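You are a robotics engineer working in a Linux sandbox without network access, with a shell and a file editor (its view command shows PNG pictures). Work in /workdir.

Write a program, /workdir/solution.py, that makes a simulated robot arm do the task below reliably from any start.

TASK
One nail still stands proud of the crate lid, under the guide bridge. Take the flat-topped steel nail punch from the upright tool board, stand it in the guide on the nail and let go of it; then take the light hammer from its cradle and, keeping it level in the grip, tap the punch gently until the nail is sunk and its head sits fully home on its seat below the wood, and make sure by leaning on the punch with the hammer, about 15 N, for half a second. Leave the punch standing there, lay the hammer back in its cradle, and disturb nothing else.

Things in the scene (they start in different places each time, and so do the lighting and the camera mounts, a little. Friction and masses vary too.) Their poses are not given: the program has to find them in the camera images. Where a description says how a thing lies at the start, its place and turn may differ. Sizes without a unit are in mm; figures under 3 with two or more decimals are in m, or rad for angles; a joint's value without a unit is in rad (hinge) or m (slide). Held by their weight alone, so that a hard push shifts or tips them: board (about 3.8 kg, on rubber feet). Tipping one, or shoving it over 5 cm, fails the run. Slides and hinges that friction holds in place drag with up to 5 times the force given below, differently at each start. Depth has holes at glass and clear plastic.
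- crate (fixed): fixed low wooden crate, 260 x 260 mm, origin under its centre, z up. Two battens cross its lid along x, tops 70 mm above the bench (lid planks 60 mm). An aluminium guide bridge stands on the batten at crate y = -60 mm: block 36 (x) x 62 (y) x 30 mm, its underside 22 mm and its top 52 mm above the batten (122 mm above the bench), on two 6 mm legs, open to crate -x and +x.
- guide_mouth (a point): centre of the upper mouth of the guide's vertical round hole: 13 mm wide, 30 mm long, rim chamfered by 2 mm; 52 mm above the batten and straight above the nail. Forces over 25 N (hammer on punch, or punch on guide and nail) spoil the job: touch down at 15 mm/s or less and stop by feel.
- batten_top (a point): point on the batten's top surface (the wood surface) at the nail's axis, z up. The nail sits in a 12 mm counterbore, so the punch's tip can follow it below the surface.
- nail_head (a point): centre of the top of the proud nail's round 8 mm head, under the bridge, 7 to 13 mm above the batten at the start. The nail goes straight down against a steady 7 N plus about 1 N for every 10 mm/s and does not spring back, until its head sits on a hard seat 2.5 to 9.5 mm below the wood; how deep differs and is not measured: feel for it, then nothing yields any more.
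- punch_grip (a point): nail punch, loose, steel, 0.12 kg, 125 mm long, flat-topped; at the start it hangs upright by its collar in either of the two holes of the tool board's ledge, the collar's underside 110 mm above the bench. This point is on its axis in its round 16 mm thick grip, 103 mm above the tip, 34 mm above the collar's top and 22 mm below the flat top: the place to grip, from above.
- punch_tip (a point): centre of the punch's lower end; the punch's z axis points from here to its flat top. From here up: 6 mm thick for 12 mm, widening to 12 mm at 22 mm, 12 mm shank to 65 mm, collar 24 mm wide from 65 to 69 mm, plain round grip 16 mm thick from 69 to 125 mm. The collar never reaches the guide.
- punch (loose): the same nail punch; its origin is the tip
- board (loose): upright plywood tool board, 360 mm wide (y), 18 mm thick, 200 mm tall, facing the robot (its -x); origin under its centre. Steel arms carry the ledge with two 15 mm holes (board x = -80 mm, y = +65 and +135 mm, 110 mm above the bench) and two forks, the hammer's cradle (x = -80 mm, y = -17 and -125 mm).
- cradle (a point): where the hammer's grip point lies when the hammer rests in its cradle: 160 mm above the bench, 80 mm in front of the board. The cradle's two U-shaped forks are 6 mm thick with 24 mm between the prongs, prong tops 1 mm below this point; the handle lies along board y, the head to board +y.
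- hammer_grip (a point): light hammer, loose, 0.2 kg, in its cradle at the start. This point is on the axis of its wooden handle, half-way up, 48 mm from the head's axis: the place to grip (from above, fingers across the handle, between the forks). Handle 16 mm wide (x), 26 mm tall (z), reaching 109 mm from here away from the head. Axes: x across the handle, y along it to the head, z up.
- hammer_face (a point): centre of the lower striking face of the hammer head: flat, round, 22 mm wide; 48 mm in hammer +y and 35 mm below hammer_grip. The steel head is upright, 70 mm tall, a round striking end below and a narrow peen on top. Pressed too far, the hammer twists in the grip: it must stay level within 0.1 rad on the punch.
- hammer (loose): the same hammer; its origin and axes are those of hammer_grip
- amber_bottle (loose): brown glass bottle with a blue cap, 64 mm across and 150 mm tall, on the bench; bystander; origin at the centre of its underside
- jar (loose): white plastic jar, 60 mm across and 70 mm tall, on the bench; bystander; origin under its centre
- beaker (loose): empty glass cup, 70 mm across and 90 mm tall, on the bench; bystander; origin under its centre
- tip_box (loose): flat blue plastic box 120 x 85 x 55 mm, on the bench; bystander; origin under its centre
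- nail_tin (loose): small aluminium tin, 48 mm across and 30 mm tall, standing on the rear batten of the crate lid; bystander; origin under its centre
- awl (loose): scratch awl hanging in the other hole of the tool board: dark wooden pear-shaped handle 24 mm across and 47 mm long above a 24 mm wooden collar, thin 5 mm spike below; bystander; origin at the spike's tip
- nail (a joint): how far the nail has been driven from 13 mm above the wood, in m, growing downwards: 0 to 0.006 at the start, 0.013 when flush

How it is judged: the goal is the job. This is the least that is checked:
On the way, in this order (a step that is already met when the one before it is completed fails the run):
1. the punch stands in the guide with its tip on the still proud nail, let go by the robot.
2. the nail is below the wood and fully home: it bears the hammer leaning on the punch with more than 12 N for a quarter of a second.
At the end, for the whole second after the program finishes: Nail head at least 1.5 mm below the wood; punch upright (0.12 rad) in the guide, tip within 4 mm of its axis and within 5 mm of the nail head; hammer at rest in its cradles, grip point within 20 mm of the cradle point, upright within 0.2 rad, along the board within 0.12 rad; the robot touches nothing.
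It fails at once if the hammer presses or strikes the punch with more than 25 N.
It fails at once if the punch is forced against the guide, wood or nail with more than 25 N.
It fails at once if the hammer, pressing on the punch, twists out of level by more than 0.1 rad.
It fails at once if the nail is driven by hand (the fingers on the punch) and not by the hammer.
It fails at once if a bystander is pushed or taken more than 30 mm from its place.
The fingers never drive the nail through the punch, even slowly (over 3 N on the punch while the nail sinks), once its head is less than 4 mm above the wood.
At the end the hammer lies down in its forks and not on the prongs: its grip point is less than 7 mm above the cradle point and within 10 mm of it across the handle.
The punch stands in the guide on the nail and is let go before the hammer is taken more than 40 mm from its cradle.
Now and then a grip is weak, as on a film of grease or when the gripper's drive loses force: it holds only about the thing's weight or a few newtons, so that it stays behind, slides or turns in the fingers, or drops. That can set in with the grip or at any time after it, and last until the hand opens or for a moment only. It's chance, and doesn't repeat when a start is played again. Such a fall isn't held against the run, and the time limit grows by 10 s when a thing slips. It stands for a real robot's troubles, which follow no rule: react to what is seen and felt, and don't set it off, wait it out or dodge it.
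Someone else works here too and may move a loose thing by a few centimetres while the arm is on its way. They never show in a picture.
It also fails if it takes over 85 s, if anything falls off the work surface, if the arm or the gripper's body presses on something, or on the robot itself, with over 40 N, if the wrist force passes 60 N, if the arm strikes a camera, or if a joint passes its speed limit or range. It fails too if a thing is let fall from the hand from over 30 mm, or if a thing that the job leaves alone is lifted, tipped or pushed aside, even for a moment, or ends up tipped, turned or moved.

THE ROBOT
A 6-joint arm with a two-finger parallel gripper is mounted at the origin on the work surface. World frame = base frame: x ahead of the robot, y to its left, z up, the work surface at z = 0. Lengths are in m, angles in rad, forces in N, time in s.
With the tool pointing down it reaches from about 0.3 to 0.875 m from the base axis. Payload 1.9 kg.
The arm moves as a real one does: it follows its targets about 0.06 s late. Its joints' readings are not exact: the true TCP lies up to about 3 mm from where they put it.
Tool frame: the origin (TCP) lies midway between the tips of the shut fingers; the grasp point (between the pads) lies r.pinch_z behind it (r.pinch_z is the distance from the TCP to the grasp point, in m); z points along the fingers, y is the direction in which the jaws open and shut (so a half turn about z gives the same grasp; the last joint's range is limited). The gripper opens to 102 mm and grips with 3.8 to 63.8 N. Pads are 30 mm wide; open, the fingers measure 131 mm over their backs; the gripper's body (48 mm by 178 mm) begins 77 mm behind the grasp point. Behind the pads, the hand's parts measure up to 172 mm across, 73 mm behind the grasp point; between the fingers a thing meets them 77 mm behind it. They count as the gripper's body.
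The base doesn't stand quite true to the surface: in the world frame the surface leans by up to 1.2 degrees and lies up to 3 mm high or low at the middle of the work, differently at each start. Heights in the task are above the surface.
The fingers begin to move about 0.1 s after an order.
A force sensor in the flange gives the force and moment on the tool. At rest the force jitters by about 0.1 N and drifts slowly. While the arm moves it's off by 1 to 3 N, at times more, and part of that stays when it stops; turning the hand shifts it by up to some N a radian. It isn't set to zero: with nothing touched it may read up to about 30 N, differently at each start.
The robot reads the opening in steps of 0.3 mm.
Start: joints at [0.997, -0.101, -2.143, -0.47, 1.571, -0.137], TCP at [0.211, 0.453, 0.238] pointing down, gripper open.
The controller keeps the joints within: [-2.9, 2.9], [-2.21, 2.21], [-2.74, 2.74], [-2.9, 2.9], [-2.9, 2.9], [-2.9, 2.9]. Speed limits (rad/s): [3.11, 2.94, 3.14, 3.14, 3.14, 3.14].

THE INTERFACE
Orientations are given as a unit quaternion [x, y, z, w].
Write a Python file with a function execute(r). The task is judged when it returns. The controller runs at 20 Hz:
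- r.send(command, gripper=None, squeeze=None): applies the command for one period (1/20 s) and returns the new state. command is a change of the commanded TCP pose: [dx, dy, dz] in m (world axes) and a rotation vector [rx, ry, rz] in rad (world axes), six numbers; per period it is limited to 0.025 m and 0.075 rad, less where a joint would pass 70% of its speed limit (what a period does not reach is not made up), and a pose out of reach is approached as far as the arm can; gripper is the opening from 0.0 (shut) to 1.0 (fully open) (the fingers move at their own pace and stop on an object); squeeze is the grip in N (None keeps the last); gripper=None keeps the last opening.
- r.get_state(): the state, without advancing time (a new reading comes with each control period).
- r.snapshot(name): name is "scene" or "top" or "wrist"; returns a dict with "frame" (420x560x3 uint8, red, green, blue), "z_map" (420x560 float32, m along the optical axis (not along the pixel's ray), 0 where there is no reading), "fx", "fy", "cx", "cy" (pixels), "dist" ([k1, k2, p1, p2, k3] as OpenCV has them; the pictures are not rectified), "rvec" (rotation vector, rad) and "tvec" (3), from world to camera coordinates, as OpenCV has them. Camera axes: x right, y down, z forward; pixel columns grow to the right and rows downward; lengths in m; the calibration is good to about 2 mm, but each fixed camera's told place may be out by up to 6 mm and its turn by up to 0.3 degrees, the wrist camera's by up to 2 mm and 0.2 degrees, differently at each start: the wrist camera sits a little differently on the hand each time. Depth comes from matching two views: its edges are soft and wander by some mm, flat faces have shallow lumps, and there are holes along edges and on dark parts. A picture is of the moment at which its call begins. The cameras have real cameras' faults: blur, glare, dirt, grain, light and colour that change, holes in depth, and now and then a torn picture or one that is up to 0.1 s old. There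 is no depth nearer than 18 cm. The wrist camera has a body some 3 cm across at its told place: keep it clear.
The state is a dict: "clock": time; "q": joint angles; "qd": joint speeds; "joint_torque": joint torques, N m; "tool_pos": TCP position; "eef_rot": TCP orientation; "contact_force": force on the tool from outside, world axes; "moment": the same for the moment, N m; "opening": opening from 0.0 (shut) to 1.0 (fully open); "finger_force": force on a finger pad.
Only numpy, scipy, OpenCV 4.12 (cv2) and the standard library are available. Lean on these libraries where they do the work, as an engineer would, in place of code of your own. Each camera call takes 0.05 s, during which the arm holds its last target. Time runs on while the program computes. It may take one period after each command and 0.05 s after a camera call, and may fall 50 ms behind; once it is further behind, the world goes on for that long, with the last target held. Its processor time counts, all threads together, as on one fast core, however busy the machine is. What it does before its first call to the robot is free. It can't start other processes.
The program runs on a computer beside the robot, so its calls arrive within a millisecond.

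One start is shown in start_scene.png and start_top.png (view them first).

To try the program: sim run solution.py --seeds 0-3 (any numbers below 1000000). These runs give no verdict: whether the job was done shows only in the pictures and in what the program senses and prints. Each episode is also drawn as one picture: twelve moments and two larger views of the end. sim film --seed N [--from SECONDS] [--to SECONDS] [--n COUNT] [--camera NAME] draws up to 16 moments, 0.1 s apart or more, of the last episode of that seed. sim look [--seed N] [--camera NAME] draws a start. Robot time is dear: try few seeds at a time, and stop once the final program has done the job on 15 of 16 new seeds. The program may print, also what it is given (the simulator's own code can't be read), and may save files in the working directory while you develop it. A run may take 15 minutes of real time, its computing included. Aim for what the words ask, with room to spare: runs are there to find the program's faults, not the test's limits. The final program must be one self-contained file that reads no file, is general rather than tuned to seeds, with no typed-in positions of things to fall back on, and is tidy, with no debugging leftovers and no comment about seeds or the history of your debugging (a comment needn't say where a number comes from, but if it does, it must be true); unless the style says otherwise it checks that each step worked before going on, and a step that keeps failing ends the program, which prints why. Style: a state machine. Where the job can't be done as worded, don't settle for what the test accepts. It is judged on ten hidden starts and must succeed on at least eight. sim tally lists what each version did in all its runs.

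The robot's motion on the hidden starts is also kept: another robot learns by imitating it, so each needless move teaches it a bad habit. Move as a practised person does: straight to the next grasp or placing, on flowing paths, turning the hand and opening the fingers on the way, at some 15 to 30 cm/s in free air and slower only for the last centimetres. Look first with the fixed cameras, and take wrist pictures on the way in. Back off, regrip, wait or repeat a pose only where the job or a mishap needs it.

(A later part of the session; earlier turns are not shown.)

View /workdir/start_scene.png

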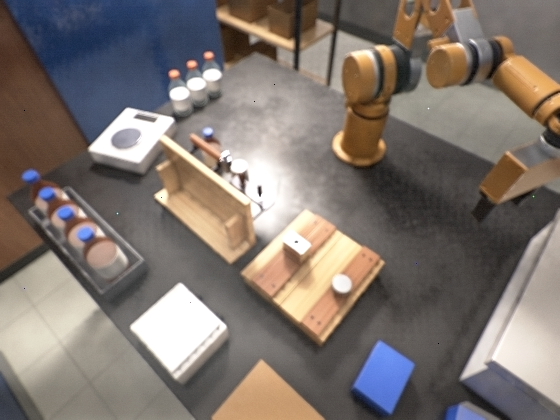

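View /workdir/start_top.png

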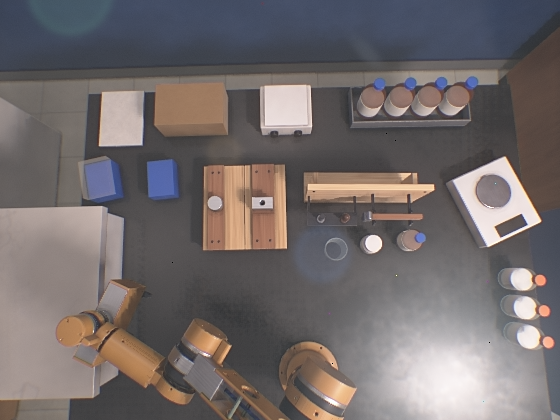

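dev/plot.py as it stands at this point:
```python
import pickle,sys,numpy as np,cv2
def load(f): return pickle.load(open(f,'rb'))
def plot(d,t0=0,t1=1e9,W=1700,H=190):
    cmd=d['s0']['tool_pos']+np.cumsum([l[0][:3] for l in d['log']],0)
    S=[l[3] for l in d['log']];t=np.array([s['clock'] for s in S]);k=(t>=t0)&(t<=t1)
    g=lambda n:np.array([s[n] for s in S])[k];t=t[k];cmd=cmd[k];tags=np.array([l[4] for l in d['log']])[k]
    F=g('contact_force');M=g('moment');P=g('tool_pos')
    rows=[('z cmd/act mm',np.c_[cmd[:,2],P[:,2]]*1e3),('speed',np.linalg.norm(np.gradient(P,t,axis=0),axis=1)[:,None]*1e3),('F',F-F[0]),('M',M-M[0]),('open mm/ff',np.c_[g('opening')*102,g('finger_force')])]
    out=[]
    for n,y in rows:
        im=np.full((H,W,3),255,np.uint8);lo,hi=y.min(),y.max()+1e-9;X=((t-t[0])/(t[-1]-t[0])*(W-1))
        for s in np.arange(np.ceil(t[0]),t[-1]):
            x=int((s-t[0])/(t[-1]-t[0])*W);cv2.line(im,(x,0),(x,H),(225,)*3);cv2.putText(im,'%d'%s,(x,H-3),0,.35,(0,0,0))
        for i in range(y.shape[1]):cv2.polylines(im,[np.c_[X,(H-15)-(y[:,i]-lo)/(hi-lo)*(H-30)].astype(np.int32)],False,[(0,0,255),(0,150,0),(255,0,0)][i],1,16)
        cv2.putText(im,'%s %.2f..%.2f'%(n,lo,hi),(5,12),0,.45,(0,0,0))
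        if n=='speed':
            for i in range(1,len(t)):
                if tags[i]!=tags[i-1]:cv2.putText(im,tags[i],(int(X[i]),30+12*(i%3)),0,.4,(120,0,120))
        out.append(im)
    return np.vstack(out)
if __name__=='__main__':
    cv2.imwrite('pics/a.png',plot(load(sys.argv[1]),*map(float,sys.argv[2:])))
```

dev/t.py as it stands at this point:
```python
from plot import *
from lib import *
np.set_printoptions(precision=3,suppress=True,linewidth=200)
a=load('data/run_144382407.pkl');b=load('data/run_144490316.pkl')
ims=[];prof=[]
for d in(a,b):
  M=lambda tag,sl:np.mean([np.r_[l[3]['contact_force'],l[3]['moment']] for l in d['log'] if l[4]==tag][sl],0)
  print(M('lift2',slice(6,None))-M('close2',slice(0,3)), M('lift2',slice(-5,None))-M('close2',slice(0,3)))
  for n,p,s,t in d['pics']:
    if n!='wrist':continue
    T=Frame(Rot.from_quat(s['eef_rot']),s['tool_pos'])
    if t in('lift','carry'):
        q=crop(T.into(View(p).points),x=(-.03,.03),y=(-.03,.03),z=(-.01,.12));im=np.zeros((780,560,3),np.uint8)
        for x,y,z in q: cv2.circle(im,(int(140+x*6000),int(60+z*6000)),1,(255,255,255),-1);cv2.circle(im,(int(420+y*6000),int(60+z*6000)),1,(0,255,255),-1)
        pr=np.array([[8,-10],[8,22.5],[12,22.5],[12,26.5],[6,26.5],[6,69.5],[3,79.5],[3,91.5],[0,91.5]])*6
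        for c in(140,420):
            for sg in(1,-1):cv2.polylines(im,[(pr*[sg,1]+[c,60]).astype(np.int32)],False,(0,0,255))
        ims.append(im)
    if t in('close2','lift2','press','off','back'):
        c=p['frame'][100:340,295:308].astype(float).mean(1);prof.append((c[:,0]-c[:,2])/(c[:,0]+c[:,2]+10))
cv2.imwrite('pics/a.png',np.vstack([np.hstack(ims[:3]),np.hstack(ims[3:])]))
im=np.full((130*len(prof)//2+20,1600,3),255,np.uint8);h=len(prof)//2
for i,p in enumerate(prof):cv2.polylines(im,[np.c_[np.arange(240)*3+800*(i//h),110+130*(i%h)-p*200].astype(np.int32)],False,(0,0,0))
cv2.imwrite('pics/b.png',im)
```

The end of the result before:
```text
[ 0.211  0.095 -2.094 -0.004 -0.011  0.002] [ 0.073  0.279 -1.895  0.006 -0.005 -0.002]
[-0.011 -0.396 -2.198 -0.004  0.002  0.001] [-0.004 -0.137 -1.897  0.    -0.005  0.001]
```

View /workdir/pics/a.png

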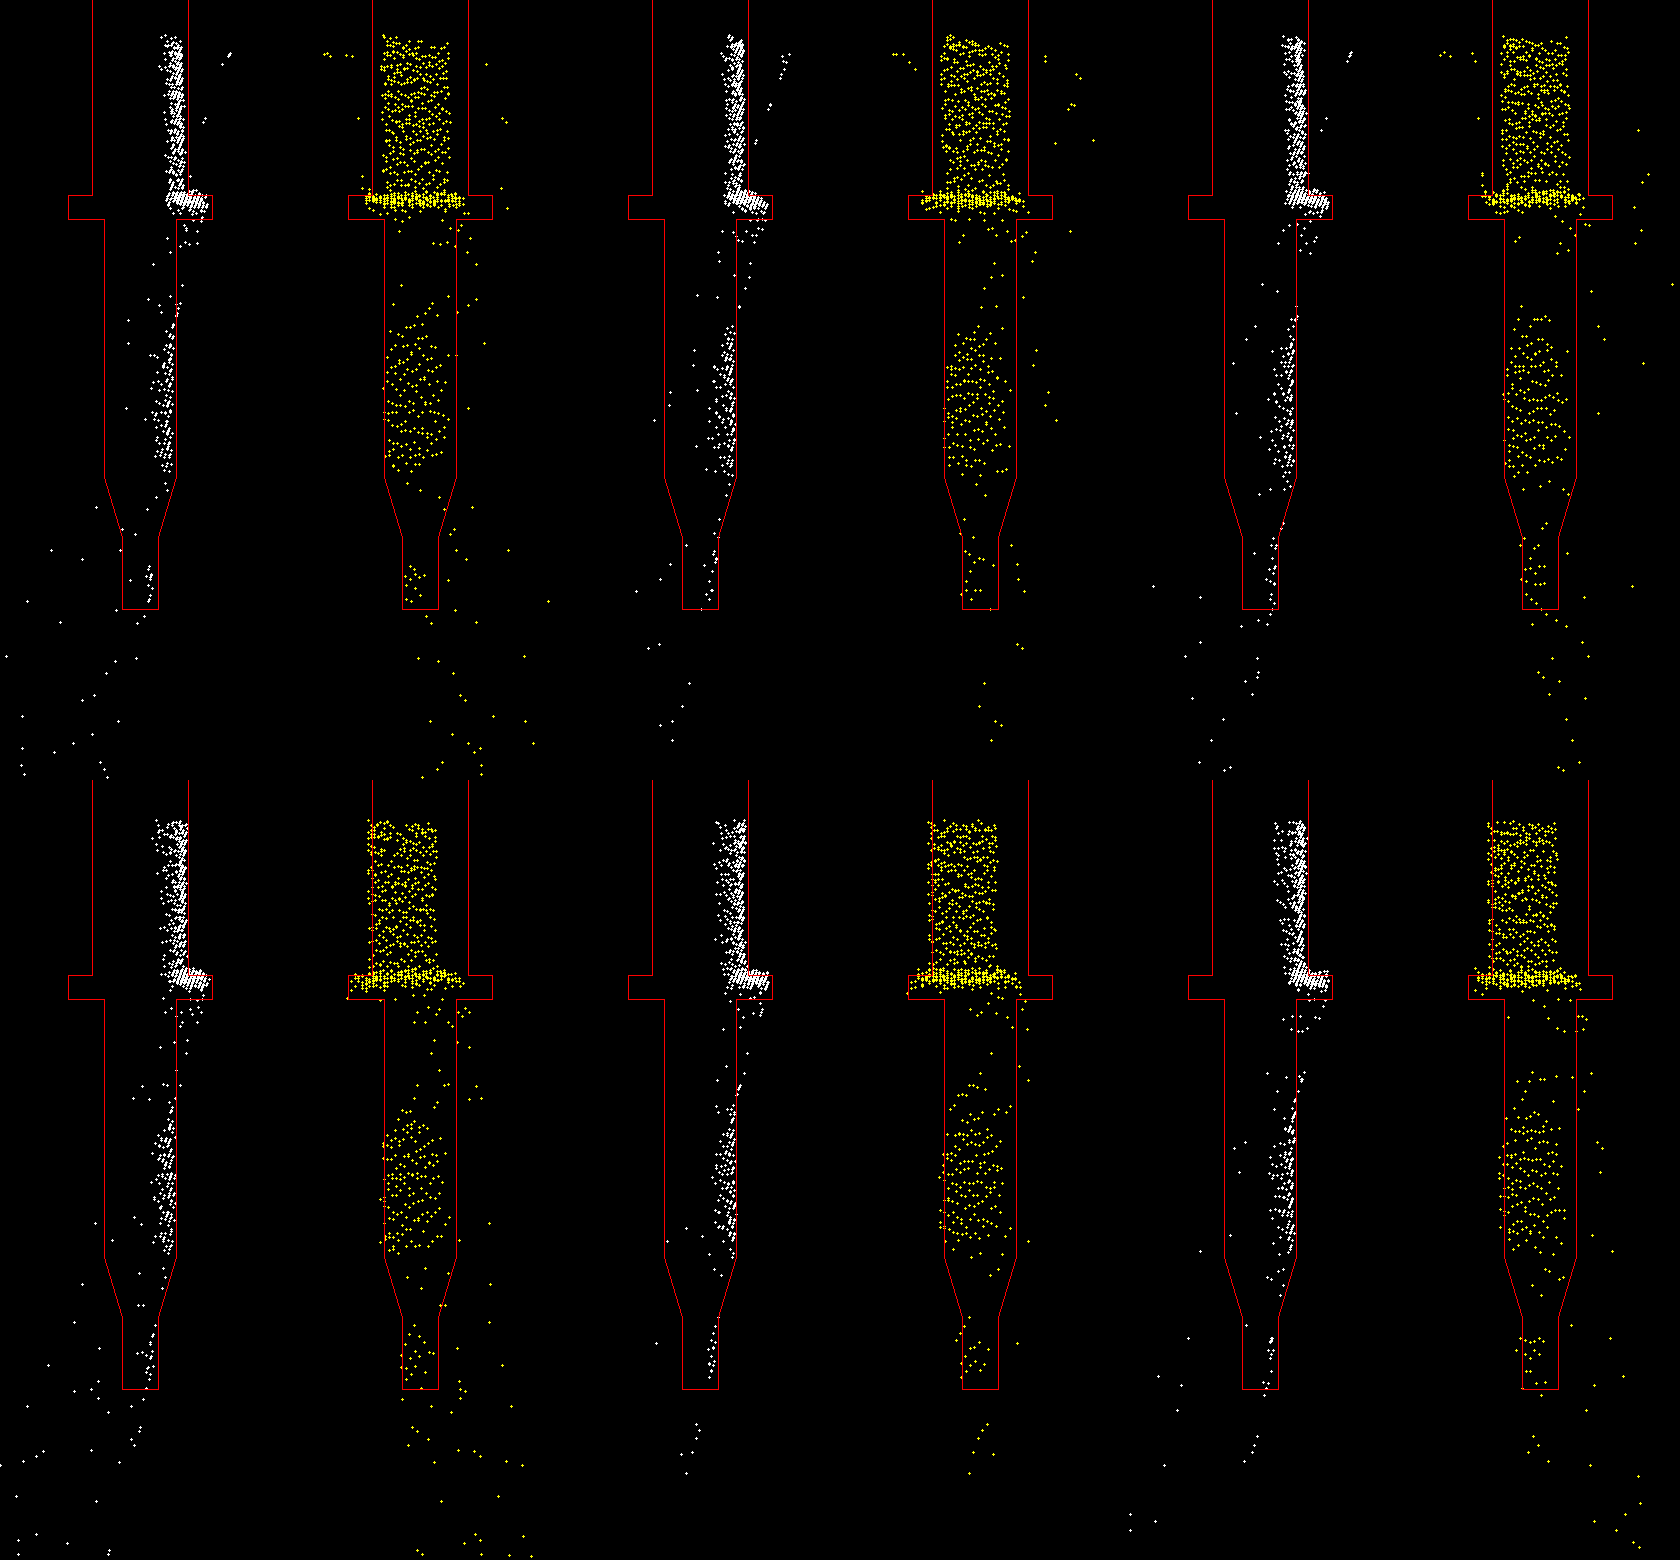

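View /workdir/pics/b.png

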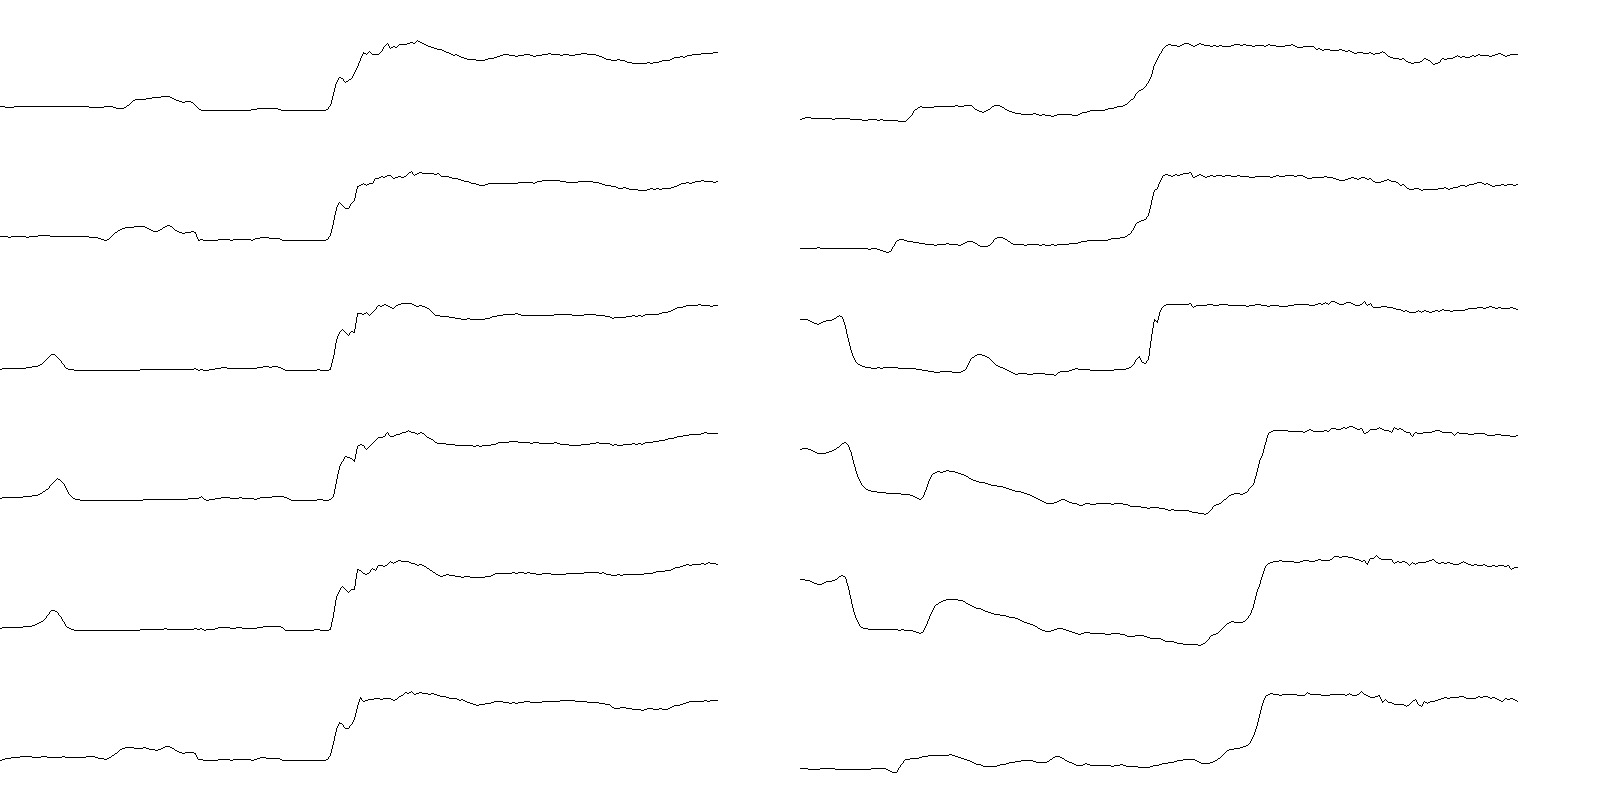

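```bash
cd /workdir; cat > solution.py <<'E'
"""Set a proud nail: stand the punch in the guide, tap it home with the hammer, stow the hammer.

The top camera gives rough poses, wrist depth pictures taken on the way in refine them, and
every contact is ended by feel. The job is a state machine: see Job.
"""
from collections import Counter, deque

import cv2
import numpy as np
from scipy.optimize import least_squares
from scipy.spatial.transform import Rotation as Rot

cv2.setNumThreads(1)

DT = 0.05
UP = np.array([0.0, 0.0, 1.0])
# Fingers down, jaws along the board's x, wrist camera on the side of the hammer's head.
HAND_DOWN = Rot.from_euler('xz', [np.pi, np.pi / 2])
JAW_SPAN = 0.102
OPEN = 0.058

# Tool board, in its own frame (m).
BOARD_HEIGHT = 0.200
RACK_X = -0.080
HOLES_Y = (0.065, 0.135)
ARMS = ((0.110, (0.030, 0.170)), (0.147, (-0.017, -0.125)))  # top height, then each arm's y
CRADLE_Y, CRADLE_Z = -0.041, 0.160
HANGING_TOP = 0.170

# Crate: heights above the bench, and the nail's range above the batten.
BATTEN, MOUTH = 0.070, 0.122
GUIDE_HALF = (0.018, 0.031)
NAIL_PROUD = (0.007, 0.013)
SHALLOWEST_SEAT = 0.0025

# Punch: distances from its tip, and its outline as (radius, distance from the tip).
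PUNCH_LENGTH, PUNCH_GRIP, COLLAR_TOP = 0.125, 0.103, 0.069
PUNCH_OUTLINE = np.array([(3, 0), (3, 12), (6, 22), (6, 65), (12, 65), (12, 69), (8, 69), (8, 125)]) / 1000
PUNCH_SQUEEZE = 35.0

# Hammer, from its grip point.
HEAD_Y, FACE_DROP, PEEN_RISE, HANDLE_RISE = 0.048, 0.035, 0.035, 0.013
HAMMER_SQUEEZE = 63.0

# Tapping.
TOUCH_SPEED = 0.013
TAP_DEPTH = 0.003       # even if all of it were slip in the grip, the hammer would stay level
TAP_CLEARANCE = 0.002
LEAN_FORCE, LEAN_TIME = 15.0, 0.7
MAX_FORCE = 22.0
GRIP_GIVE = 0.00008     # m/N by which the hand sinks while the hammer's face stays put


class Failure(Exception):
    """The job cannot go on."""


class Dropped(Exception):
    """The fingers have shut on nothing."""


class WeakGrip(Exception):
    """The grip has lost force, or the tool has moved in it."""


# ---------------------------------------------------------------- geometry

class Frame:
    """A rigid pose."""

    def __init__(self, rot, pos):
        self.rot, self.pos = rot, np.array(pos, float)

    def out(self, p):
        return np.asarray(p, float) @ self.rot.as_matrix().T + self.pos

    def into(self, p):
        return (np.asarray(p, float) - self.pos) @ self.rot.as_matrix()

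    def shifted(self, x=0.0, y=0.0, z=0.0, yaw=0.0):
        return Frame(self.rot * Rot.from_rotvec(yaw * UP), self.out([x, y, z]))

    def facing_like(self, other):
        """This frame, turned about its own z to the heading of the other."""
        return self.shifted(yaw=(self.rot.inv() * other.rot).as_rotvec()[2])

    @property
    def up(self):
        return self.rot.apply(UP)


def inside(p, x=None, y=None, z=None):
    keep = np.ones(len(p), bool)
    for axis, span in enumerate((x, y, z)):
        if span:
            keep &= (p[:, axis] > span[0]) & (p[:, axis] < span[1])
    return keep


def crop(p, **spans):
    return p[inside(p, **spans)]


def around(centre, reach):
    return centre - reach, centre + reach


def peak(values, width):
    """Median and count of the fullest window of the given width."""
    v = np.sort(values)
    ends = np.searchsorted(v, v + width)
    best = np.argmax(ends - np.arange(len(v)))
    return np.median(v[best:ends[best]]), ends[best] - best


def trimmed_fit(design, values, keep, tolerances):
    """Linear least squares, repeated on the points within each tolerance."""
    for tolerance in tolerances:
        coefficients = np.linalg.lstsq(design[keep], values[keep], rcond=None)[0]
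        keep = abs(design @ coefficients - values) < tolerance
    return coefficients, keep.sum()


def blobs(p, cell, least):
    """Split points into groups that hang together when seen from above."""
    if len(p) < least:
        return []
    i, j = (((p[:, :2] - p[:, :2].min(0)) / cell).astype(int) + 2).T
    grid = np.zeros((i.max() + 3, j.max() + 3), np.uint8)
    grid[i, j] = 1
    labels = cv2.connectedComponents(cv2.dilate(grid, np.ones((2, 2), np.uint8)))[1][i, j]
    return [p[labels == k] for k in np.flatnonzero(np.bincount(labels) >= least)]


def oblong(p):
    """Centre, yaw (long side along y), length and width of a blob seen from above."""
    xy = p[:, :2]
    spread, axes = np.linalg.eigh(np.cov(xy.T))
    along = axes[:, 1] * np.copysign(1, axes[1, 1])
    lo, hi = np.percentile((xy - xy.mean(0)) @ along, [0.5, 99.5])
    centre = xy.mean(0) + along * (lo + hi) / 2
    return centre, np.arctan2(-along[0], along[1]), hi - lo, np.sqrt(12 * abs(spread[0]))


# ---------------------------------------------------------------- perception
# Every finder returns None when the picture does not show its thing.

class View:
    """One picture and its depth readings as world points."""
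    rays = {}

    def __init__(self, snap):
        self.image, depth = snap['frame'], snap['z_map']
        to_world = Rot.from_rotvec(np.array(snap['rvec'], float)).inv()
        self.camera = Frame(to_world, -to_world.apply(np.array(snap['tvec'], float)))
        self.lens = np.array([[snap['fx'], 0, snap['cx']], [0, snap['fy'], snap['cy']], [0, 0, 1.0]])
        key = self.lens.tobytes()
        if key not in self.rays:
            v, u = np.indices(depth.shape, np.float32)
            flat = cv2.undistortPoints(np.dstack([u, v]).reshape(-1, 1, 2), self.lens,
                                       np.array(snap['dist'], float))[:, 0]
            self.rays[key] = np.c_[flat, np.ones(len(flat), np.float32)]
        self.valid = np.flatnonzero(depth > 0)
        self.points = self.camera.out((self.rays[key] * depth.reshape(-1, 1))[self.valid])

    def pixel(self, point):
        u, v, w = self.lens @ self.camera.into(point)
        return round(u / w), round(v / w)


def level(view, prior):
    """The prior frame, laid onto the bench as this picture shows it."""
    p = crop(prior.into(view.points[::11]), z=(-0.035, 0.035))
    if len(p) < 300:
        return None
    near = abs(p[:, 2] - peak(p[:, 2], 0.01)[0]) < 0.012
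    (dx, dy, z), count = trimmed_fit(np.c_[p[:, :2], np.ones(len(p))], p[:, 2], near,
                                     (0.008, 0.004, 0.003, 0.003))
    if count < 300 or np.hypot(dx, dy) > 0.04:
        return None
    return Frame(prior.rot * Rot.from_rotvec([dy, -dx, 0]), prior.out([0, 0, z]))


def survey_board(view, bench):
    """Rough board pose from its long, thin top edge."""
    p = crop(bench.into(view.points), x=(0.2, 0.95), z=(BOARD_HEIGHT - 0.01, BOARD_HEIGHT + 0.015))
    for blob in blobs(p, 0.005, 20):
        centre, yaw, length, width = oblong(blob)
        if 0.32 < length < 0.40 and width < 0.04:
            return bench.shifted(*centre, yaw=yaw)
    return None


def survey_guide(view, bench):
    """Rough guide pose: a small raised block with crate lid all round it."""
    p = crop(bench.into(view.points), x=(0.1, 0.95), z=(-0.02, 0.3))
    for blob in blobs(crop(p, z=around(MOUTH + 0.001, 0.012)), 0.005, 20):
        centre, yaw, length, width = oblong(blob)
        if 0.04 < length < 0.08 and 0.02 < width < 0.05:
            ring = p[abs(np.hypot(*(p[:, :2] - centre).T) - 0.055) < 0.01, 2]
            if len(ring) and np.mean(abs(ring - BATTEN + 0.005) < 0.015) > 0.7:
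                return bench.shifted(*centre, yaw=yaw)
    return None


def survey_hole(view, board):
    """The y of the punch's hole: the awl's wooden handle is the redder of the two tools."""
    p = board.into(view.points)
    colours = view.image.reshape(-1, 3)[view.valid]
    redness = []
    for y in HOLES_Y:
        rgb = colours[inside(p, x=around(RACK_X, 0.025), y=around(y, 0.028), z=(0.135, 0.185))].astype(float)
        if len(rgb) < 5:
            return None
        redness.append(np.mean((rgb[:, 0] - rgb[:, 2]) / (rgb[:, 0] + rgb[:, 2] + 1)))
    return HOLES_Y[np.argmin(redness)]


def fit_board(view, prior):
    """Board pose from the wrist: its face gives x and yaw, the steel arms give y."""
    frame = level(view, prior)
    if frame is None:
        return None
    p = crop(frame.into(view.points), x=(-0.17, 0.08), y=(-0.25, 0.25), z=(0.03, 0.185))
    wall = crop(p[::3], z=(0.12, 0.185))
    if len(wall) < 100:
        return None
    slope, offset, _ = max(((s, *peak(wall[:, 0] - s * wall[:, 1], 0.004)) for s in np.arange(-0.3, 0.31, 0.02)),
                           key=lambda line: line[2])
    (slope, offset), count = trimmed_fit(np.c_[p[:, 1], np.ones(len(p))], p[:, 0],
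                                         abs(p[:, 0] - slope * p[:, 1] - offset) < 0.004, (0.003, 0.002, 0.002))
    if count < 300:
        return None
    frame = frame.shifted(x=offset, yaw=-np.arctan(slope)).shifted(x=0.009)
    p = crop(frame.into(view.points), x=(-0.055, -0.016), z=(0.1, 0.16))
    votes = np.concatenate([crop(p, y=around(y, 0.07), z=around(z, 0.0025))[:, 1] - y
                            for z, ys in ARMS for y in ys])
    if len(votes) < 40:
        return None
    y, count = peak(votes, 0.008)
    return frame.shifted(y=y) if count >= 40 else None


def fit_guide(view, prior):
    """Guide pose from the wrist: a rectangle that parts the rays that hit its top from those that pass."""
    frame = level(view, prior)
    if frame is None:
        return None
    p = crop(frame.into(view.points), x=(-0.06, 0.06), y=(-0.07, 0.07), z=(0.04, MOUTH + 0.006))
    top = crop(p, z=around(MOUTH, 0.005))
    if len(top) < 300:
        return None
    z = np.median(top[:, 2])
    eye = frame.into(view.camera.pos)
    crossing = eye[:2] + (p[:, :2] - eye[:2]) * ((eye[2] - z) / (eye[2] - p[:, 2]))[:, None]
    on_top = p[:, 2] > z - 0.003

    def inset(pose, xy):
        c, s = np.cos(pose[2]), np.sin(pose[2])
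        return np.min(GUIDE_HALF - abs((xy - pose[:2]) @ [[c, -s], [s, c]]), axis=1)

    pose = np.r_[np.median(top[:, :2], 0), 0]
    for soft in (0.004, 0.002, 0.001):
        rim = abs(inset(pose, crossing)) < 2 * soft + 0.002
        if rim.sum() < 100:
            return None
        xy, label = crossing[rim], on_top[rim]
        fit = least_squares(lambda c: 0.5 + 0.5 * np.tanh(inset(c, xy) / soft) - label, pose,
                            x_scale=(0.001, 0.001, 0.03), max_nfev=8)
        pose = fit.x
    if np.mean(abs(fit.fun) > 0.6) > 0.15:
        return None
    return frame.shifted(pose[0], pose[1], z - MOUTH, pose[2])


def find_punch_top(view, frame, x, y, heights):
    """Centre of the flat top of an upright punch near (x, y), in the frame."""
    p = crop(frame.into(view.points), x=around(x, 0.018), y=around(y, 0.018), z=heights)
    if len(p) < 80:
        return None
    z = peak(p[:, 2], 0.003)[0]
    discs = blobs(crop(p, z=around(z, 0.002)), 0.002, 80)
    if not discs:
        return None
    centre, radius = cv2.minEnclosingCircle((max(discs, key=len)[:, :2] * 1000).astype(np.float32))
    return np.r_[np.array(centre) / 1000, z] if 6.5 < radius < 10 else None


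def find_held_punch(view, tool, pinch):
    """The held punch in the tool frame: its tip, and its tilt about the jaws' axis."""
    p = crop(tool.into(view.points), x=(-0.04, 0.04), y=(-0.015, 0.015), z=(0.0, 0.075))
    if len(p) < 150:
        return None
    start, step = PUNCH_OUTLINE[:-1], np.diff(PUNCH_OUTLINE, axis=0)

    def tip_and_axis(pose):
        x, y, reach, tilt = pose
        axis = np.array([np.sin(tilt), 0, np.cos(tilt)])
        return np.array([x, y, -pinch]) + reach * axis, axis

    def distance(pose):
        tip, axis = tip_and_axis(pose)
        along = (tip - p) @ axis
        q = np.c_[np.linalg.norm(tip - p - np.outer(along, axis), axis=1), along][:, None] - start
        share = np.clip((q * step).sum(2) / (step * step).sum(1), 0, 1)
        return np.linalg.norm(q - share[..., None] * step, axis=2).min(1)

    collar = peak(p[:, 2], 0.003)[0]
    tilt = np.arctan2(np.median(p[:, 0]) - 0.007, np.median(p[:, 2]) + pinch)
    fit = least_squares(distance, [0, np.median(p[:, 1]), collar + pinch + COLLAR_TOP, tilt], loss='soft_l1',
                        f_scale=0.0005, x_scale=(0.001, 0.001, 0.001, 0.02), max_nfev=15)
    if np.mean(fit.fun < 0.0015) < 0.7:
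        return None
    return tip_and_axis(fit.x)[0], fit.x[3]


def find_hammer(view, board):
    """The grip point of the hammer lying on the forks, in the board frame."""
    p = crop(board.into(view.points), x=around(RACK_X, 0.035), y=(-0.16, 0.045), z=(0.165, 0.215))
    if len(p) < 300:
        return None
    top = peak(p[:, 2], 0.003)[0]
    peens = blobs(crop(p, z=around(top - HANDLE_RISE + PEEN_RISE, 0.004)), 0.002, 60)
    if not peens:
        return None
    head = np.median(max(peens, key=len), 0)
    handle = crop(p, y=(head[1] - 0.065, head[1] - 0.02), z=around(top, 0.003))
    if len(handle) < 100:
        return None
    x, _, z = np.median(handle, 0)
    return np.array([x, head[1] - HEAD_Y, z - HANDLE_RISE])


def head_patch(view, tool, pinch, margin=0):
    """The part of a wrist picture where the held hammer's peen and neck lie."""
    u, v = view.pixel(tool.out([HEAD_Y, 0, -pinch - PEEN_RISE]))
    patch = view.image[v - 18 - margin:v + 34 + margin, u - 20 - margin:u + 16 + margin]
    return cv2.GaussianBlur(cv2.medianBlur(np.ascontiguousarray(patch), 3).astype(np.float32), (0, 0), 1.0)


def head_shift(view, tool, pinch, reference, margin=12):
    """How many pixels the hammer's head has moved along the hand since the reference patch."""
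    score = cv2.matchTemplate(head_patch(view, tool, pinch, margin), reference, cv2.TM_CCOEFF_NORMED).max(1)
    best = np.argmax(score)
    if not 0 < best < 2 * margin:
        return float(margin)
    before, at, after = score[best - 1:best + 2]
    return abs(best - margin + 0.5 * (before - after) / (before - 2 * at + after - 1e-9))


# ---------------------------------------------------------------- motion

class Stroke:
    """A straight move with smooth speed ramps. Strokes that overlap in time add up to a curve."""

    def __init__(self, shift, turn, speed, ramp):
        self.shift, self.turn = shift, turn
        cruise = max(np.linalg.norm(shift) / speed, np.linalg.norm(turn) / 1.0)
        self.ramp = max(min(ramp, np.sqrt(cruise * ramp)), 2 * DT)
        self.duration = max(cruise, self.ramp) + self.ramp
        self.time = 0.0

    def progress(self):
        def share(t):
            t_ramp = min(t, self.ramp)
            run = t - t_ramp / 2 - self.ramp / (2 * np.pi) * np.sin(np.pi * t_ramp / self.ramp)
            return run / (self.duration - self.ramp)

        t = min(self.time, self.duration)
        return share(t) if t < self.duration / 2 else 1 - share(self.duration - t)


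class Arm:
    """Commands the robot, and watches the grip in every period."""

    def __init__(self, robot):
        self.robot = robot
        self.state = robot.get_state()
        self.target = self.tool
        self.last_step = np.zeros(3)
        self.forces = deque([np.array(self.state['contact_force'])], maxlen=4)
        self.opening = self.squeeze = None
        self.holding = False
        self.tare()
        self.halt()

    @property
    def tool(self):
        return Frame(Rot.from_quat(self.state['eef_rot']), self.state['tool_pos'])

    @property
    def force(self):
        return self.forces[-1] - self.zero

    @property
    def gap(self):
        return self.state['opening'] * JAW_SPAN

    @property
    def grip_sags(self):
        return self.state['finger_force'] < 0.88 * self.squeeze

    @property
    def time_left(self):
        return max((s.duration - s.time for s in self.strokes), default=0.0)

    def tare(self):
        self.zero = np.mean(self.forces, axis=0)

    def look(self, camera='wrist'):
        snap = self.robot.snapshot(camera)
        self.state = self.robot.get_state()
        return View(snap)

    def command(self, target):
        self.last_step = target.pos - self.target.pos
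        turn = (target.rot * self.target.rot.inv()).as_rotvec()
        self.state = self.robot.send(np.r_[self.last_step, turn], gripper=self.opening, squeeze=self.squeeze)
        self.target = target
        self.forces.append(np.array(self.state['contact_force']))
        if self.holding and self.gap < 0.008:
            self.holding = False
            raise Dropped

    def halt(self):
        self.strokes = []
        self.start = self.goal = self.target

    def nudge(self, step):
        """One period of motion outside any stroke."""
        self.command(Frame(self.target.rot, self.target.pos + step))
        self.halt()

    def brake(self):
        step = self.last_step
        if np.linalg.norm(step) > 0.002:
            for share in (0.8, 0.5, 0.2):
                self.nudge(share * step)
        self.halt()

    def go(self, pos, rot=None, speed=0.28, ramp=0.45):
        """Start a stroke to a new goal, on top of those still running."""
        rot = self.goal.rot if rot is None else rot
        self.strokes.append(Stroke(pos - self.goal.pos, (rot * self.goal.rot.inv()).as_rotvec(), speed, ramp))
        self.goal = Frame(rot, pos)

    def tick(self):
        pos, rot = self.start.pos, self.start.rot
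        for stroke in self.strokes:
            stroke.time += DT
            share = stroke.progress()
            pos, rot = pos + share * stroke.shift, Rot.from_rotvec(share * stroke.turn) * rot
        self.command(Frame(rot, pos))
        if self.time_left <= 0:
            self.halt()

    def run(self, early=0.0, until=None):
        """Follow the strokes to `early` seconds before their end; False if `until()` came true first."""
        while self.time_left > early + 1e-6:
            self.tick()
            if until and until():
                return False
        return True

    def close(self, squeeze):
        """Shut the fingers; True if they hold something 16 mm thick with full force."""
        self.opening, self.squeeze = 0.0, squeeze
        for _ in range(14):
            gap = self.gap
            self.tick()
            if gap < 0.03 and abs(gap - self.gap) < 0.0005:
                break
        self.holding = 0.013 < self.gap < 0.019 and not self.grip_sags
        return self.holding

    def open(self):
        """Open the fingers, and return once they are clear of what they held."""
        self.holding, self.opening = False, OPEN / JAW_SPAN
        for _ in range(20):
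            self.tick()
            if self.gap > 0.03:
                return
        raise Failure('the fingers do not open')


# ---------------------------------------------------------------- the job

class Job:
    """The state machine. Each state is a method that returns the next state, or None at the end."""
    MAX_VISITS = 5
    MAX_TAPS = 40

    def __init__(self, robot):
        self.arm = Arm(robot)
        self.pinch = robot.pinch_z
        self.board = self.guide = None      # frames on the bench under each
        self.hole = None                    # board y of the punch's hole
        self.held_punch = None              # tip and tilt in the tool frame
        self.punch_top = None               # in the guide frame, once the punch stands there
        self.hammer = None                  # grip point in the board frame
        self.face = None                    # held hammer's face from the TCP, in board axes
        self.reference = None               # wrist picture patch of the held hammer
        self.hammer_moved = False           # it has moved in the present grip
        self.touched = False                # the present grip has felt the punch's top
        self.drag = 0.0                     # force at which the nail yields
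        self.tap_force = LEAN_FORCE
        self.nail_home = False

    def run(self):
        state, visits = self.survey, Counter()
        while state:
            name = state.__name__
            visits[name] += 1
            if visits[name] > (self.MAX_TAPS if state == self.tap else self.MAX_VISITS):
                raise Failure(f'the step "{name}" keeps failing')
            try:
                state = self.step(state)
            except Dropped:
                self.report('the tool has left the fingers')
                self.arm.brake()
                state = self.find_lost_punch if self.punch_top is None else self.find_lost_hammer

    def step(self, state):
        try:
            return state()
        except WeakGrip as trouble:
            self.report(f'{trouble}; putting it down to grip again')
            self.arm.brake()
            return self.put_back_punch if self.punch_top is None else self.return_hammer

    def report(self, text):
        print(f"{self.arm.state['clock']:5.1f} s: {text}")

    # ---- shared moves

    def see(self, finder, camera='wrist', tries=3):
        """The first result of the finder over a few pictures."""
        for _ in range(tries):
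            found = finder(self.arm.look(camera))
            if found is not None:
                return found
        return None

    def see_board(self, finder):
        """Refit the board in a wrist picture, and return what the finder sees in the same picture."""
        def both(view):
            board = fit_board(view, self.board)
            if board is None:
                return None
            self.board = board
            return finder(view)
        return self.see(both, tries=2)

    def rise(self, frame, height, speed=0.2):
        """Start a stroke straight up to a height in the frame, unless the hand is there already."""
        lift = height - frame.into(self.arm.goal.pos)[2]
        if lift > 0:
            self.arm.go(self.arm.goal.pos + lift * frame.up, speed=speed, ramp=0.35)

    def blocked(self, limit=9.0):
        return np.linalg.norm(self.arm.force) > limit

    def check_grip(self):
        if self.arm.grip_sags and self.arm.gap > 0.013:
            raise WeakGrip('the grip has lost force')

    def come_down_on(self, spot, finder, hover, clear):
        """Fly to a spot on the board and down to the TCP height `clear`, steering by two wrist pictures.

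        The finder gives the wanted TCP place in the board frame. Returns that place, or None.
        """
        arm = self.arm
        arm.go(self.board.out([*spot, hover]), self.board.rot * HAND_DOWN)
        arm.run(early=0.3)
        arm.go(self.board.out([*spot, clear + 0.02]), speed=0.08, ramp=0.3)
        for _ in range(6):
            arm.tick()
        bench = []
        for attempt in range(4):
            place = self.see_board(finder)
            if place is None:
                arm.run()
                return None
            # A late picture on the way down shows the bench too low, so the highest reading counts.
            bench = bench[-1:] + [self.board.pos]
            self.board = self.board.shifted(z=max(self.board.into(bench)[:, 2]))
            miss = np.linalg.norm(self.board.into(arm.goal.pos)[:2] - place[:2])
            if attempt and miss < 0.005:
                return place
            if miss > 0.025:
                arm.brake()
                arm.go(self.board.out([*place[:2], clear + 0.025]), self.board.rot * HAND_DOWN, 0.15, 0.3)
                arm.run(early=0.1)
            arm.go(self.board.out([*place[:2], clear]), self.board.rot * HAND_DOWN, 0.08, 0.25)
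            arm.run(early=0.12)
        return None

    def look_again(self, y):
        """Find the board afresh from higher up and further along it."""
        self.arm.go(self.board.out([RACK_X - 0.02, y - 0.06, 0.29]), speed=0.2)
        self.arm.run()
        self.board = self.see(lambda view: fit_board(view, self.board)) or self.board

    def settle_on(self, place):
        """Finish the way down to a grip; False, with the hand back up, if the fingers meet something."""
        arm = self.arm
        arm.tare()
        arm.go(self.board.out(place), self.board.rot * HAND_DOWN, 0.09, 0.25)
        if arm.run(until=self.blocked):
            return True
        arm.halt()
        self.rise(self.board, 0.24)
        arm.run(early=0.1)
        return False

    # ---- the punch

    def survey(self):
        view = self.arm.look('top')
        bench = level(view, Frame(Rot.identity(), [0.45, 0, 0]))
        if bench is None:
            return self.survey
        bench = bench.shifted(x=-0.45)
        self.board = survey_board(view, bench) or self.board
        self.guide = survey_guide(view, bench) or self.guide
        if self.board is None or self.guide is None:
            return self.survey
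        self.hole = survey_hole(view, self.board)
        return self.survey if self.hole is None else self.reach_punch

    def punch_grip_place(self, view):
        for y in sorted(HOLES_Y, key=lambda y: y != self.hole):
            top = find_punch_top(view, self.board, RACK_X, y, around(HANGING_TOP + 0.002, 0.0055))
            if top is not None:
                self.hole = y
                return top - (PUNCH_LENGTH - PUNCH_GRIP + self.pinch) * UP
        return None

    def reach_punch(self):
        self.arm.opening = OPEN / JAW_SPAN
        place = self.come_down_on((RACK_X, self.hole), self.punch_grip_place, hover=0.25, clear=0.195)
        if place is None:
            self.look_again(self.hole)
            self.see_board(self.punch_grip_place)
            return self.reach_punch
        return self.grip_punch if self.settle_on(place) else self.reach_punch

    def grip_punch(self):
        if self.arm.close(PUNCH_SQUEEZE):
            return self.lift_punch
        self.arm.open()
        if self.arm.close(PUNCH_SQUEEZE):
            return self.lift_punch
        self.arm.open()
        self.rise(self.board, 0.24)
        self.arm.run(early=0.1)
        return self.reach_punch

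    def see_held_punch(self, view):
        return find_held_punch(view, self.arm.tool, self.pinch)

    def lift_punch(self):
        """Draw the punch out of the ledge, high enough to pass the awl and, if it is in the way, the board."""
        arm = self.arm
        guide = self.board.into(self.guide.pos)
        passing_x = np.interp(0.2, [self.hole, guide[1]], [RACK_X, guide[0]])
        tip_height = BOARD_HEIGHT + 0.025 if passing_x > -0.04 else 0.19
        self.rise(self.board, tip_height + PUNCH_GRIP - self.pinch)
        arm.run(early=0.35, until=self.check_grip)
        self.held_punch = self.see(self.see_held_punch, tries=2)
        if self.held_punch is None or self.held_punch[0][2] > PUNCH_GRIP - self.pinch + 0.006:
            raise WeakGrip('the punch has slid in the fingers')
        return self.carry_punch

    def put_back_punch(self):
        arm = self.arm
        arm.tare()
        slid = 0.02 if self.held_punch is None else max(self.held_punch[0][2] - PUNCH_GRIP + self.pinch, 0)
        x, y, z = self.board.into(arm.goal.pos)
        hanging = HANGING_TOP - PUNCH_LENGTH + PUNCH_GRIP - self.pinch
        arm.go(self.board.out([x, y, min(z, hanging + slid + 0.004)]), speed=0.08, ramp=0.3)
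        arm.run(until=lambda: self.blocked(6.0))
        while self.board.into(arm.target.pos)[2] > hanging and not self.blocked(4.0):
            arm.nudge(-0.015 * DT * self.board.up)
        arm.halt()
        arm.open()
        self.held_punch = None
        self.rise(self.board, 0.24)
        arm.run(early=0.2)
        return self.reach_punch

    def aim_punch(self, height, speed):
        """Start a stroke that puts the held punch upright on the guide's axis, its tip at this height."""
        tip, tilt = self.held_punch
        rot = self.guide.facing_like(self.board).rot * HAND_DOWN
        if abs(tilt) > 0.015:
            rot = rot * Rot.from_rotvec([0, -tilt, 0])
        self.arm.go(self.guide.out(height * UP) - rot.apply(tip), rot, speed, 0.45 if speed > 0.2 else 0.25)

    def carry_punch(self):
        """Bring the tip to just above the guide's mouth, seeing punch and guide in the same pictures."""
        arm = self.arm
        hover = max(MOUTH + 0.045, self.guide.into(arm.goal.out(self.held_punch[0]))[2] - 0.025)
        self.aim_punch(hover, 0.28)
        arm.run(early=0.15)

        def both(view):
            guide, held = fit_guide(view, self.guide), self.see_held_punch(view)
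            return guide and held and (guide, held)

        for height in (MOUTH + 0.022, MOUTH + 0.002):
            found = self.see(both)
            if found is None:
                self.aim_punch(hover + 0.02, 0.1)
                arm.run()
                return self.carry_punch
            self.guide, self.held_punch = found
            self.aim_punch(height, 0.07)
            arm.run(early=0.1)
        arm.run()
        return self.insert_punch

    def insert_punch(self):
        """Feed the punch down the guide, giving way sideways, until its tip is felt on the nail."""
        arm = self.arm
        arm.tare()
        free = deque([0.0], maxlen=8)
        stuck = 0
        while stuck < 25:
            force = self.guide.rot.inv().apply(arm.force)
            height = self.guide.into(arm.tool.out(self.held_punch[0]))[2] - BATTEN
            near_nail = height < NAIL_PROUD[1] + 0.0025
            push = force[2] - np.median(free)
            if near_nail and (push > 1.5 or height < NAIL_PROUD[0] - 0.002):
                arm.nudge(0.0005 * self.guide.up)
                return self.release_punch
            if abs(push) < 1.0:
                free.append(force[2])
            speed = 0.006 if near_nail else TOUCH_SPEED * np.clip((4.5 - force[2]) / 3, -1, 1)
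            stuck += speed < 0.003
            sideways = np.clip(0.0001 * (force[:2] - np.clip(force[:2], -0.6, 0.6)), -0.0005, 0.0005)
            arm.nudge(self.guide.rot.apply([*sideways, -speed * DT]))
        self.report('the punch sticks in the guide; drawing it out')
        arm.go(arm.goal.pos + (MOUTH + 0.045 - BATTEN - height) * self.guide.up, speed=0.08)
        arm.run()
        return self.carry_punch

    def standing_punch(self, view):
        frame = level(view, self.guide)
        lowest, highest = np.add(NAIL_PROUD, BATTEN + PUNCH_LENGTH)
        top = frame and find_punch_top(view, frame, 0, 0, (lowest - 0.005, highest + 0.005))
        return top if top is not None and np.hypot(*top[:2]) < 0.008 else None

    def release_punch(self):
        """Let go, and see on the way up that the punch stands on the nail."""
        arm = self.arm
        arm.open()
        self.rise(self.guide, 0.25)
        arm.run(early=0.15)
        self.punch_top = self.see(self.standing_punch)
        if self.punch_top is None:
            return self.find_lost_punch
        self.report(f'the punch stands on the nail, {1000 * self.nail_height:.1f} mm above the wood')
        return self.reach_hammer

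    def find_lost_punch(self):
        """A punch that slipped out may hang in the ledge again, or stand in the guide."""
        arm = self.arm
        arm.opening = OPEN / JAW_SPAN
        self.held_punch = None
        self.rise(self.board, 0.24)
        arm.run()
        if np.hypot(*self.guide.into(arm.tool.pos)[:2]) < 0.03:
            self.punch_top = self.see(self.standing_punch)
            if self.punch_top is not None:
                return self.reach_hammer
        elif self.see_board(self.punch_grip_place) is not None:
            return self.reach_punch
        raise Failure('the punch has fallen')

    # ---- the hammer

    @property
    def nail_height(self):
        return self.punch_top[2] - PUNCH_LENGTH - BATTEN

    def hammer_grip_place(self, view):
        hammer = find_hammer(view, self.board)
        if hammer is None:
            return None
        self.hammer = hammer
        # The pads have to pass between the forks.
        return np.array([hammer[0], np.clip(hammer[1], -0.1, CRADLE_Y + 0.001), hammer[2] - self.pinch])

    def reach_hammer(self):
        self.arm.opening = OPEN / JAW_SPAN
        place = self.come_down_on((RACK_X, CRADLE_Y), self.hammer_grip_place, hover=0.26, clear=0.215)
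        if place is None:
            self.look_again(CRADLE_Y)
            return self.reach_hammer
        self.face = np.array([0, self.hammer[1] + HEAD_Y - place[1], self.pinch - FACE_DROP])
        return self.grip_hammer if self.settle_on(place) else self.reach_hammer

    def grip_hammer(self):
        arm = self.arm
        for _ in range(2):
            if arm.close(HAMMER_SQUEEZE):
                self.reference = head_patch(arm.look(), arm.tool, self.pinch)
                self.hammer_moved = self.touched = False
                return self.carry_hammer
            arm.open()
        self.rise(self.board, 0.25)
        arm.run(early=0.1)
        return self.reach_hammer

    def check_hammer(self, pixels):
        """See that the hammer has not moved in the fingers; returns the picture."""
        for _ in range(2):
            view = self.arm.look()
            if head_shift(view, self.arm.tool, self.pinch, self.reference) < pixels:
                return view
        self.hammer_moved = True
        raise WeakGrip('the hammer has moved in the fingers')

    def aim_hammer(self, above, speed, ramp):
        """Start a stroke that puts the hammer's face this far above the punch's top."""
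        rot = self.guide.facing_like(self.board).rot
        self.arm.go(self.guide.out(self.punch_top + above * UP) - rot.apply(self.face), rot * HAND_DOWN, speed, ramp)

    def carry_hammer(self):
        arm = self.arm
        self.rise(self.board, BOARD_HEIGHT + 0.03 - self.face[2])
        arm.run(early=0.35, until=self.check_grip)
        if self.nail_home:
            return self.return_hammer
        self.aim_hammer(BOARD_HEIGHT + 0.033 - self.punch_top[2], 0.28, 0.45)
        arm.run(early=0.1, until=self.check_grip)
        view = self.check_hammer(2.5)
        self.reference = head_patch(view, arm.tool, self.pinch)
        self.aim_hammer(0.005, 0.06, 0.25)
        arm.run(until=self.check_grip)
        arm.tick()
        arm.tare()
        return self.tap

    def feel_hammer(self):
        """The force on the hammer's face, and the face's height in the guide frame."""
        force = self.arm.force @ self.guide.up
        return force, self.guide.into(self.arm.tool.pos)[2] + self.face[2] + GRIP_GIVE * max(force, 0)

    def press(self, force, wanted):
        """One period of pressing: move so that the force tends to the wanted one."""
        self.arm.nudge(-np.clip(0.0016 * (wanted - force), -0.02, TOUCH_SPEED) * DT * self.guide.up)

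    def rebound(self):
        """Lift the face just clear of the punch, and note where the punch's top was left."""
        arm = self.arm
        lowest = self.feel_hammer()[1]
        lift = lowest + TAP_CLEARANCE - self.face[2] - self.guide.into(arm.target.pos)[2]
        for share in (0.45, 0.35, 0.2):
            arm.nudge(share * lift * self.guide.up)
            lowest = min(lowest, self.feel_hammer()[1])
        return lowest

    def tap(self):
        """One gentle tap: down until the nail has sunk a little or will not yield, then up again."""
        arm = self.arm
        expected = self.punch_top[2]
        slack = 0.0013 if self.touched else 0.0022
        start, heights, yielding = None, [], []
        while True:
            force, height = self.feel_hammer()
            heights.append(height)
            if arm.grip_sags or (force < 4.5 and height < expected - slack):
                self.rebound()
                self.check_grip()
                self.check_hammer(1.2)
                if start is None:
                    self.face[2] += slack
                return self.tap
            if start is None and force > 3.0:
                start = height
                if not self.touched:
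                    self.face[2] += expected - height
                    start, heights, self.touched = expected, [], True
                    continue
            if start is not None:
                if start - height > 0.001 and len(heights) > 2 and heights[-3] - height > 0.0003:
                    yielding.append(force)
                if start - height > TAP_DEPTH - 0.0005:
                    break
                if force > self.tap_force - 2 and len(heights) > 5 and heights[-6] - height < 0.00012:
                    self.check_hammer(1.8)
                    self.punch_top[2] = height
                    return self.lean
            if len(yielding) > 2:
                self.drag = np.median(yielding)
                self.tap_force = np.clip(self.drag + 5, LEAN_FORCE, MAX_FORCE)
            self.press(force, self.tap_force + (2 if force < 3 else 0))
        lowest = self.rebound()
        self.check_hammer(1.8)
        self.punch_top[2] = lowest
        return self.tap

    def lean(self):
        """Lean on the punch: the nail is home if it is below the wood and nothing yields."""
        if self.nail_height > -SHALLOWEST_SEAT + 0.001:
            if self.tap_force >= MAX_FORCE:
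                raise Failure('the nail does not yield to the greatest force allowed')
            self.tap_force = min(self.tap_force + 3, MAX_FORCE)
            self.rebound()
            return self.tap
        wanted = max(LEAN_FORCE, min(self.drag + 3, MAX_FORCE))
        held = 0.0
        for _ in range(60):
            force, height = self.feel_hammer()
            if self.arm.grip_sags or height < self.punch_top[2] - 0.0007:
                lowest = self.rebound()
                self.check_grip()
                self.check_hammer(1.2)
                self.punch_top[2] = lowest
                return self.tap
            held = held + DT if force > wanted - 1.5 else 0.0
            if held >= LEAN_TIME:
                self.nail_home = True
                self.report(f'the nail is home, {-1000 * self.nail_height:.1f} mm below the wood, and bears {force:.1f} N')
                return self.return_hammer
            self.press(force, wanted)
        return self.lean

    def cradle_place(self, _view=None):
        return np.array([RACK_X, CRADLE_Y + HEAD_Y - self.face[1] - 0.002, CRADLE_Z - self.pinch])

    def return_hammer(self):
        """Carry the hammer back and lower it between the prongs until the forks bear it."""
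        arm = self.arm
        if np.hypot(*(self.board.into(arm.target.pos) - self.cradle_place())[:2]) < 0.006 \
                and self.board.into(arm.target.pos)[2] < 0.24:
            place = self.cradle_place()
        else:
            self.rise(self.board, 0.26)
            arm.run(early=0.25)
            place = self.come_down_on(self.cradle_place()[:2], self.cradle_place, hover=0.265, clear=0.225)
            if place is None:
                self.look_again(CRADLE_Y)
                return self.return_hammer
            if head_shift(arm.look(), arm.tool, self.pinch, self.reference) > 3:
                self.hammer_moved = True
        arm.tare()
        above = min(0.03 if self.hammer_moved else 0.015, self.board.into(arm.goal.pos)[2] - place[2])
        arm.go(self.board.out(place + above * UP), self.board.rot * HAND_DOWN, 0.1, 0.25)
        if arm.run(until=self.blocked):
            arm.tare()
        for _ in range(60):
            above = self.board.into(arm.tool.pos)[2] - place[2]
            force = arm.force @ self.board.up
            if above < -0.003 or force > (3.0 if above < 0.003 else 12.0):
                break
            if force > 3.0:
                # Met early, so it sits askew in the fingers: ease the grip and let the forks level it.
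                arm.squeeze = 4.0
            arm.nudge(-(0.025 if above > 0.004 and force < 3.0 else TOUCH_SPEED) * DT * self.board.up)
        arm.halt()
        return self.release_hammer

    def release_hammer(self):
        """Let go, and see on the way up that the hammer lies down in its forks."""
        arm = self.arm
        arm.open()
        self.rise(self.board, 0.235, speed=0.16)
        arm.run(early=0.0 if self.nail_home else 0.1)
        if not self.nail_home:
            return self.reach_hammer
        if self.see_board(self.hammer_grip_place) is None:
            return self.find_lost_hammer
        if np.all(abs(self.hammer - [RACK_X, CRADLE_Y, CRADLE_Z]) < (0.007, 0.014, 0.004)):
            self.report('the hammer is back in its cradle')
            return None
        return self.reach_hammer

    def find_lost_hammer(self):
        """A hammer that slipped out may lie on the forks again."""
        arm = self.arm
        arm.opening = OPEN / JAW_SPAN
        self.rise(self.board, 0.235)
        arm.run()
        if self.see_board(self.hammer_grip_place) is not None:
            return self.release_hammer
        raise Failure('the hammer has fallen')


def execute(r):
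    try:
        Job(r).run()
    except Failure as reason:
        print(f'Stopped: {reason}.')
E
cat > dev/hook.py <<'E'

TAG=['']
_step=Job.step
def _tagged(self,state):
    TAG[0]=state.__name__
    if state.__name__ in('lean','return_hammer'): print('   ',state.__name__,round(self.arm.state['clock'],2),'drag %.1f tapforce %.1f nail %.1f face %s'%(self.drag,self.tap_force,self.nail_height*1e3,(self.face*1e3).round(1)))
    if state.__name__=='insert_punch': print('    held',(self.held_punch[0]*1e3).round(1),round(self.held_punch[1],3))
    r=_step(self,state)
    if state.__name__=='release_hammer' and r is None: print('    hammer',(self.hammer*1e3).round(1),'shifts',np.round(SH,1))
    if r==state and state.__name__!='tap': print('    REPEAT',state.__name__,self.arm.state['clock'])
    return r
Job.step=_tagged
SH=[]
_hs=head_shift
def head_shift(*a,**k):
    v=_hs(*a,**k);SH.append(v);return v
_fb=fit_board
def fit_board(v,p):
    b=_fb(v,p)
    if b is None: print('    noboard',TAG[0])
    elif np.linalg.norm(p.into(b.pos)[:2])>(.02 if not FB else .004): print('    board moved',TAG[0],(p.into(b.pos)*1e3).round(1))
    FB.append(1)
    return b
FB=[]
E
cat > dev/go.sh <<'E'
#!/bin/bash
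cd /workdir; cat solution.py dev/hook.py $2 dev/rec.py > dev/run.py; sim run dev/run.py --seeds $1 | grep -v 'drawn, picture\|printed:' | sed 's/peaks (forces.*limit)://'
E
chmod +x dev/go.sh; cat > dev/t.py <<'E'
import sys;sys.path.insert(0,'.')
from plot import *
from solution import *
import time
np.set_printoptions(precision=3,suppress=True,linewidth=200)
for d in(load('data/run_144382407.pkl'),load('data/run_144490316.pkl')):
  ref=None
  for n,p,s,t in d['pics']:
    if n!='wrist':continue
    T=Frame(Rot.from_quat(s['eef_rot']),s['tool_pos']);v=View(p);t0=time.time()
    if t in('lift','carry'):h=find_held_punch(v,T,.0115);print(h[0]*1e3,h[1],time.time()-t0)
    if t in('close2','lift2','press','off','back'):
        ref=head_patch(v,T,.0115) if ref is None else ref;print(t,head_shift(v,T,.0115,ref))
E
python3 dev/t.py
```

```text
[-0.527 -0.31  92.4  ] 0.006922530143408728 0.015264034271240234
[-0.274 -0.211 92.339] 0.010251684697911254 0.014926671981811523
[-0.465 -0.253 92.122] 0.005467942382957774 0.01687932014465332
close2 0.005962394177913666
lift2 4.312647134065628
lift2 0.649199366569519
press 0.14388154447078705
off 0.7872736006975174
back 0.31619003415107727
[-0.783 -1.269 92.007] -0.0018057206112528693 0.014953136444091797
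[-0.016 -1.28  92.083] 0.010489070105570418 0.014910221099853516
[-0.381 -1.406 92.186] 0.004763511841916769 0.015065431594848633
close2 0.004999757278710604
lift2 4.019043194130063
lift2 0.6977525651454926
press 11.039176441729069
off 11.180930480360985
back 12.0
```

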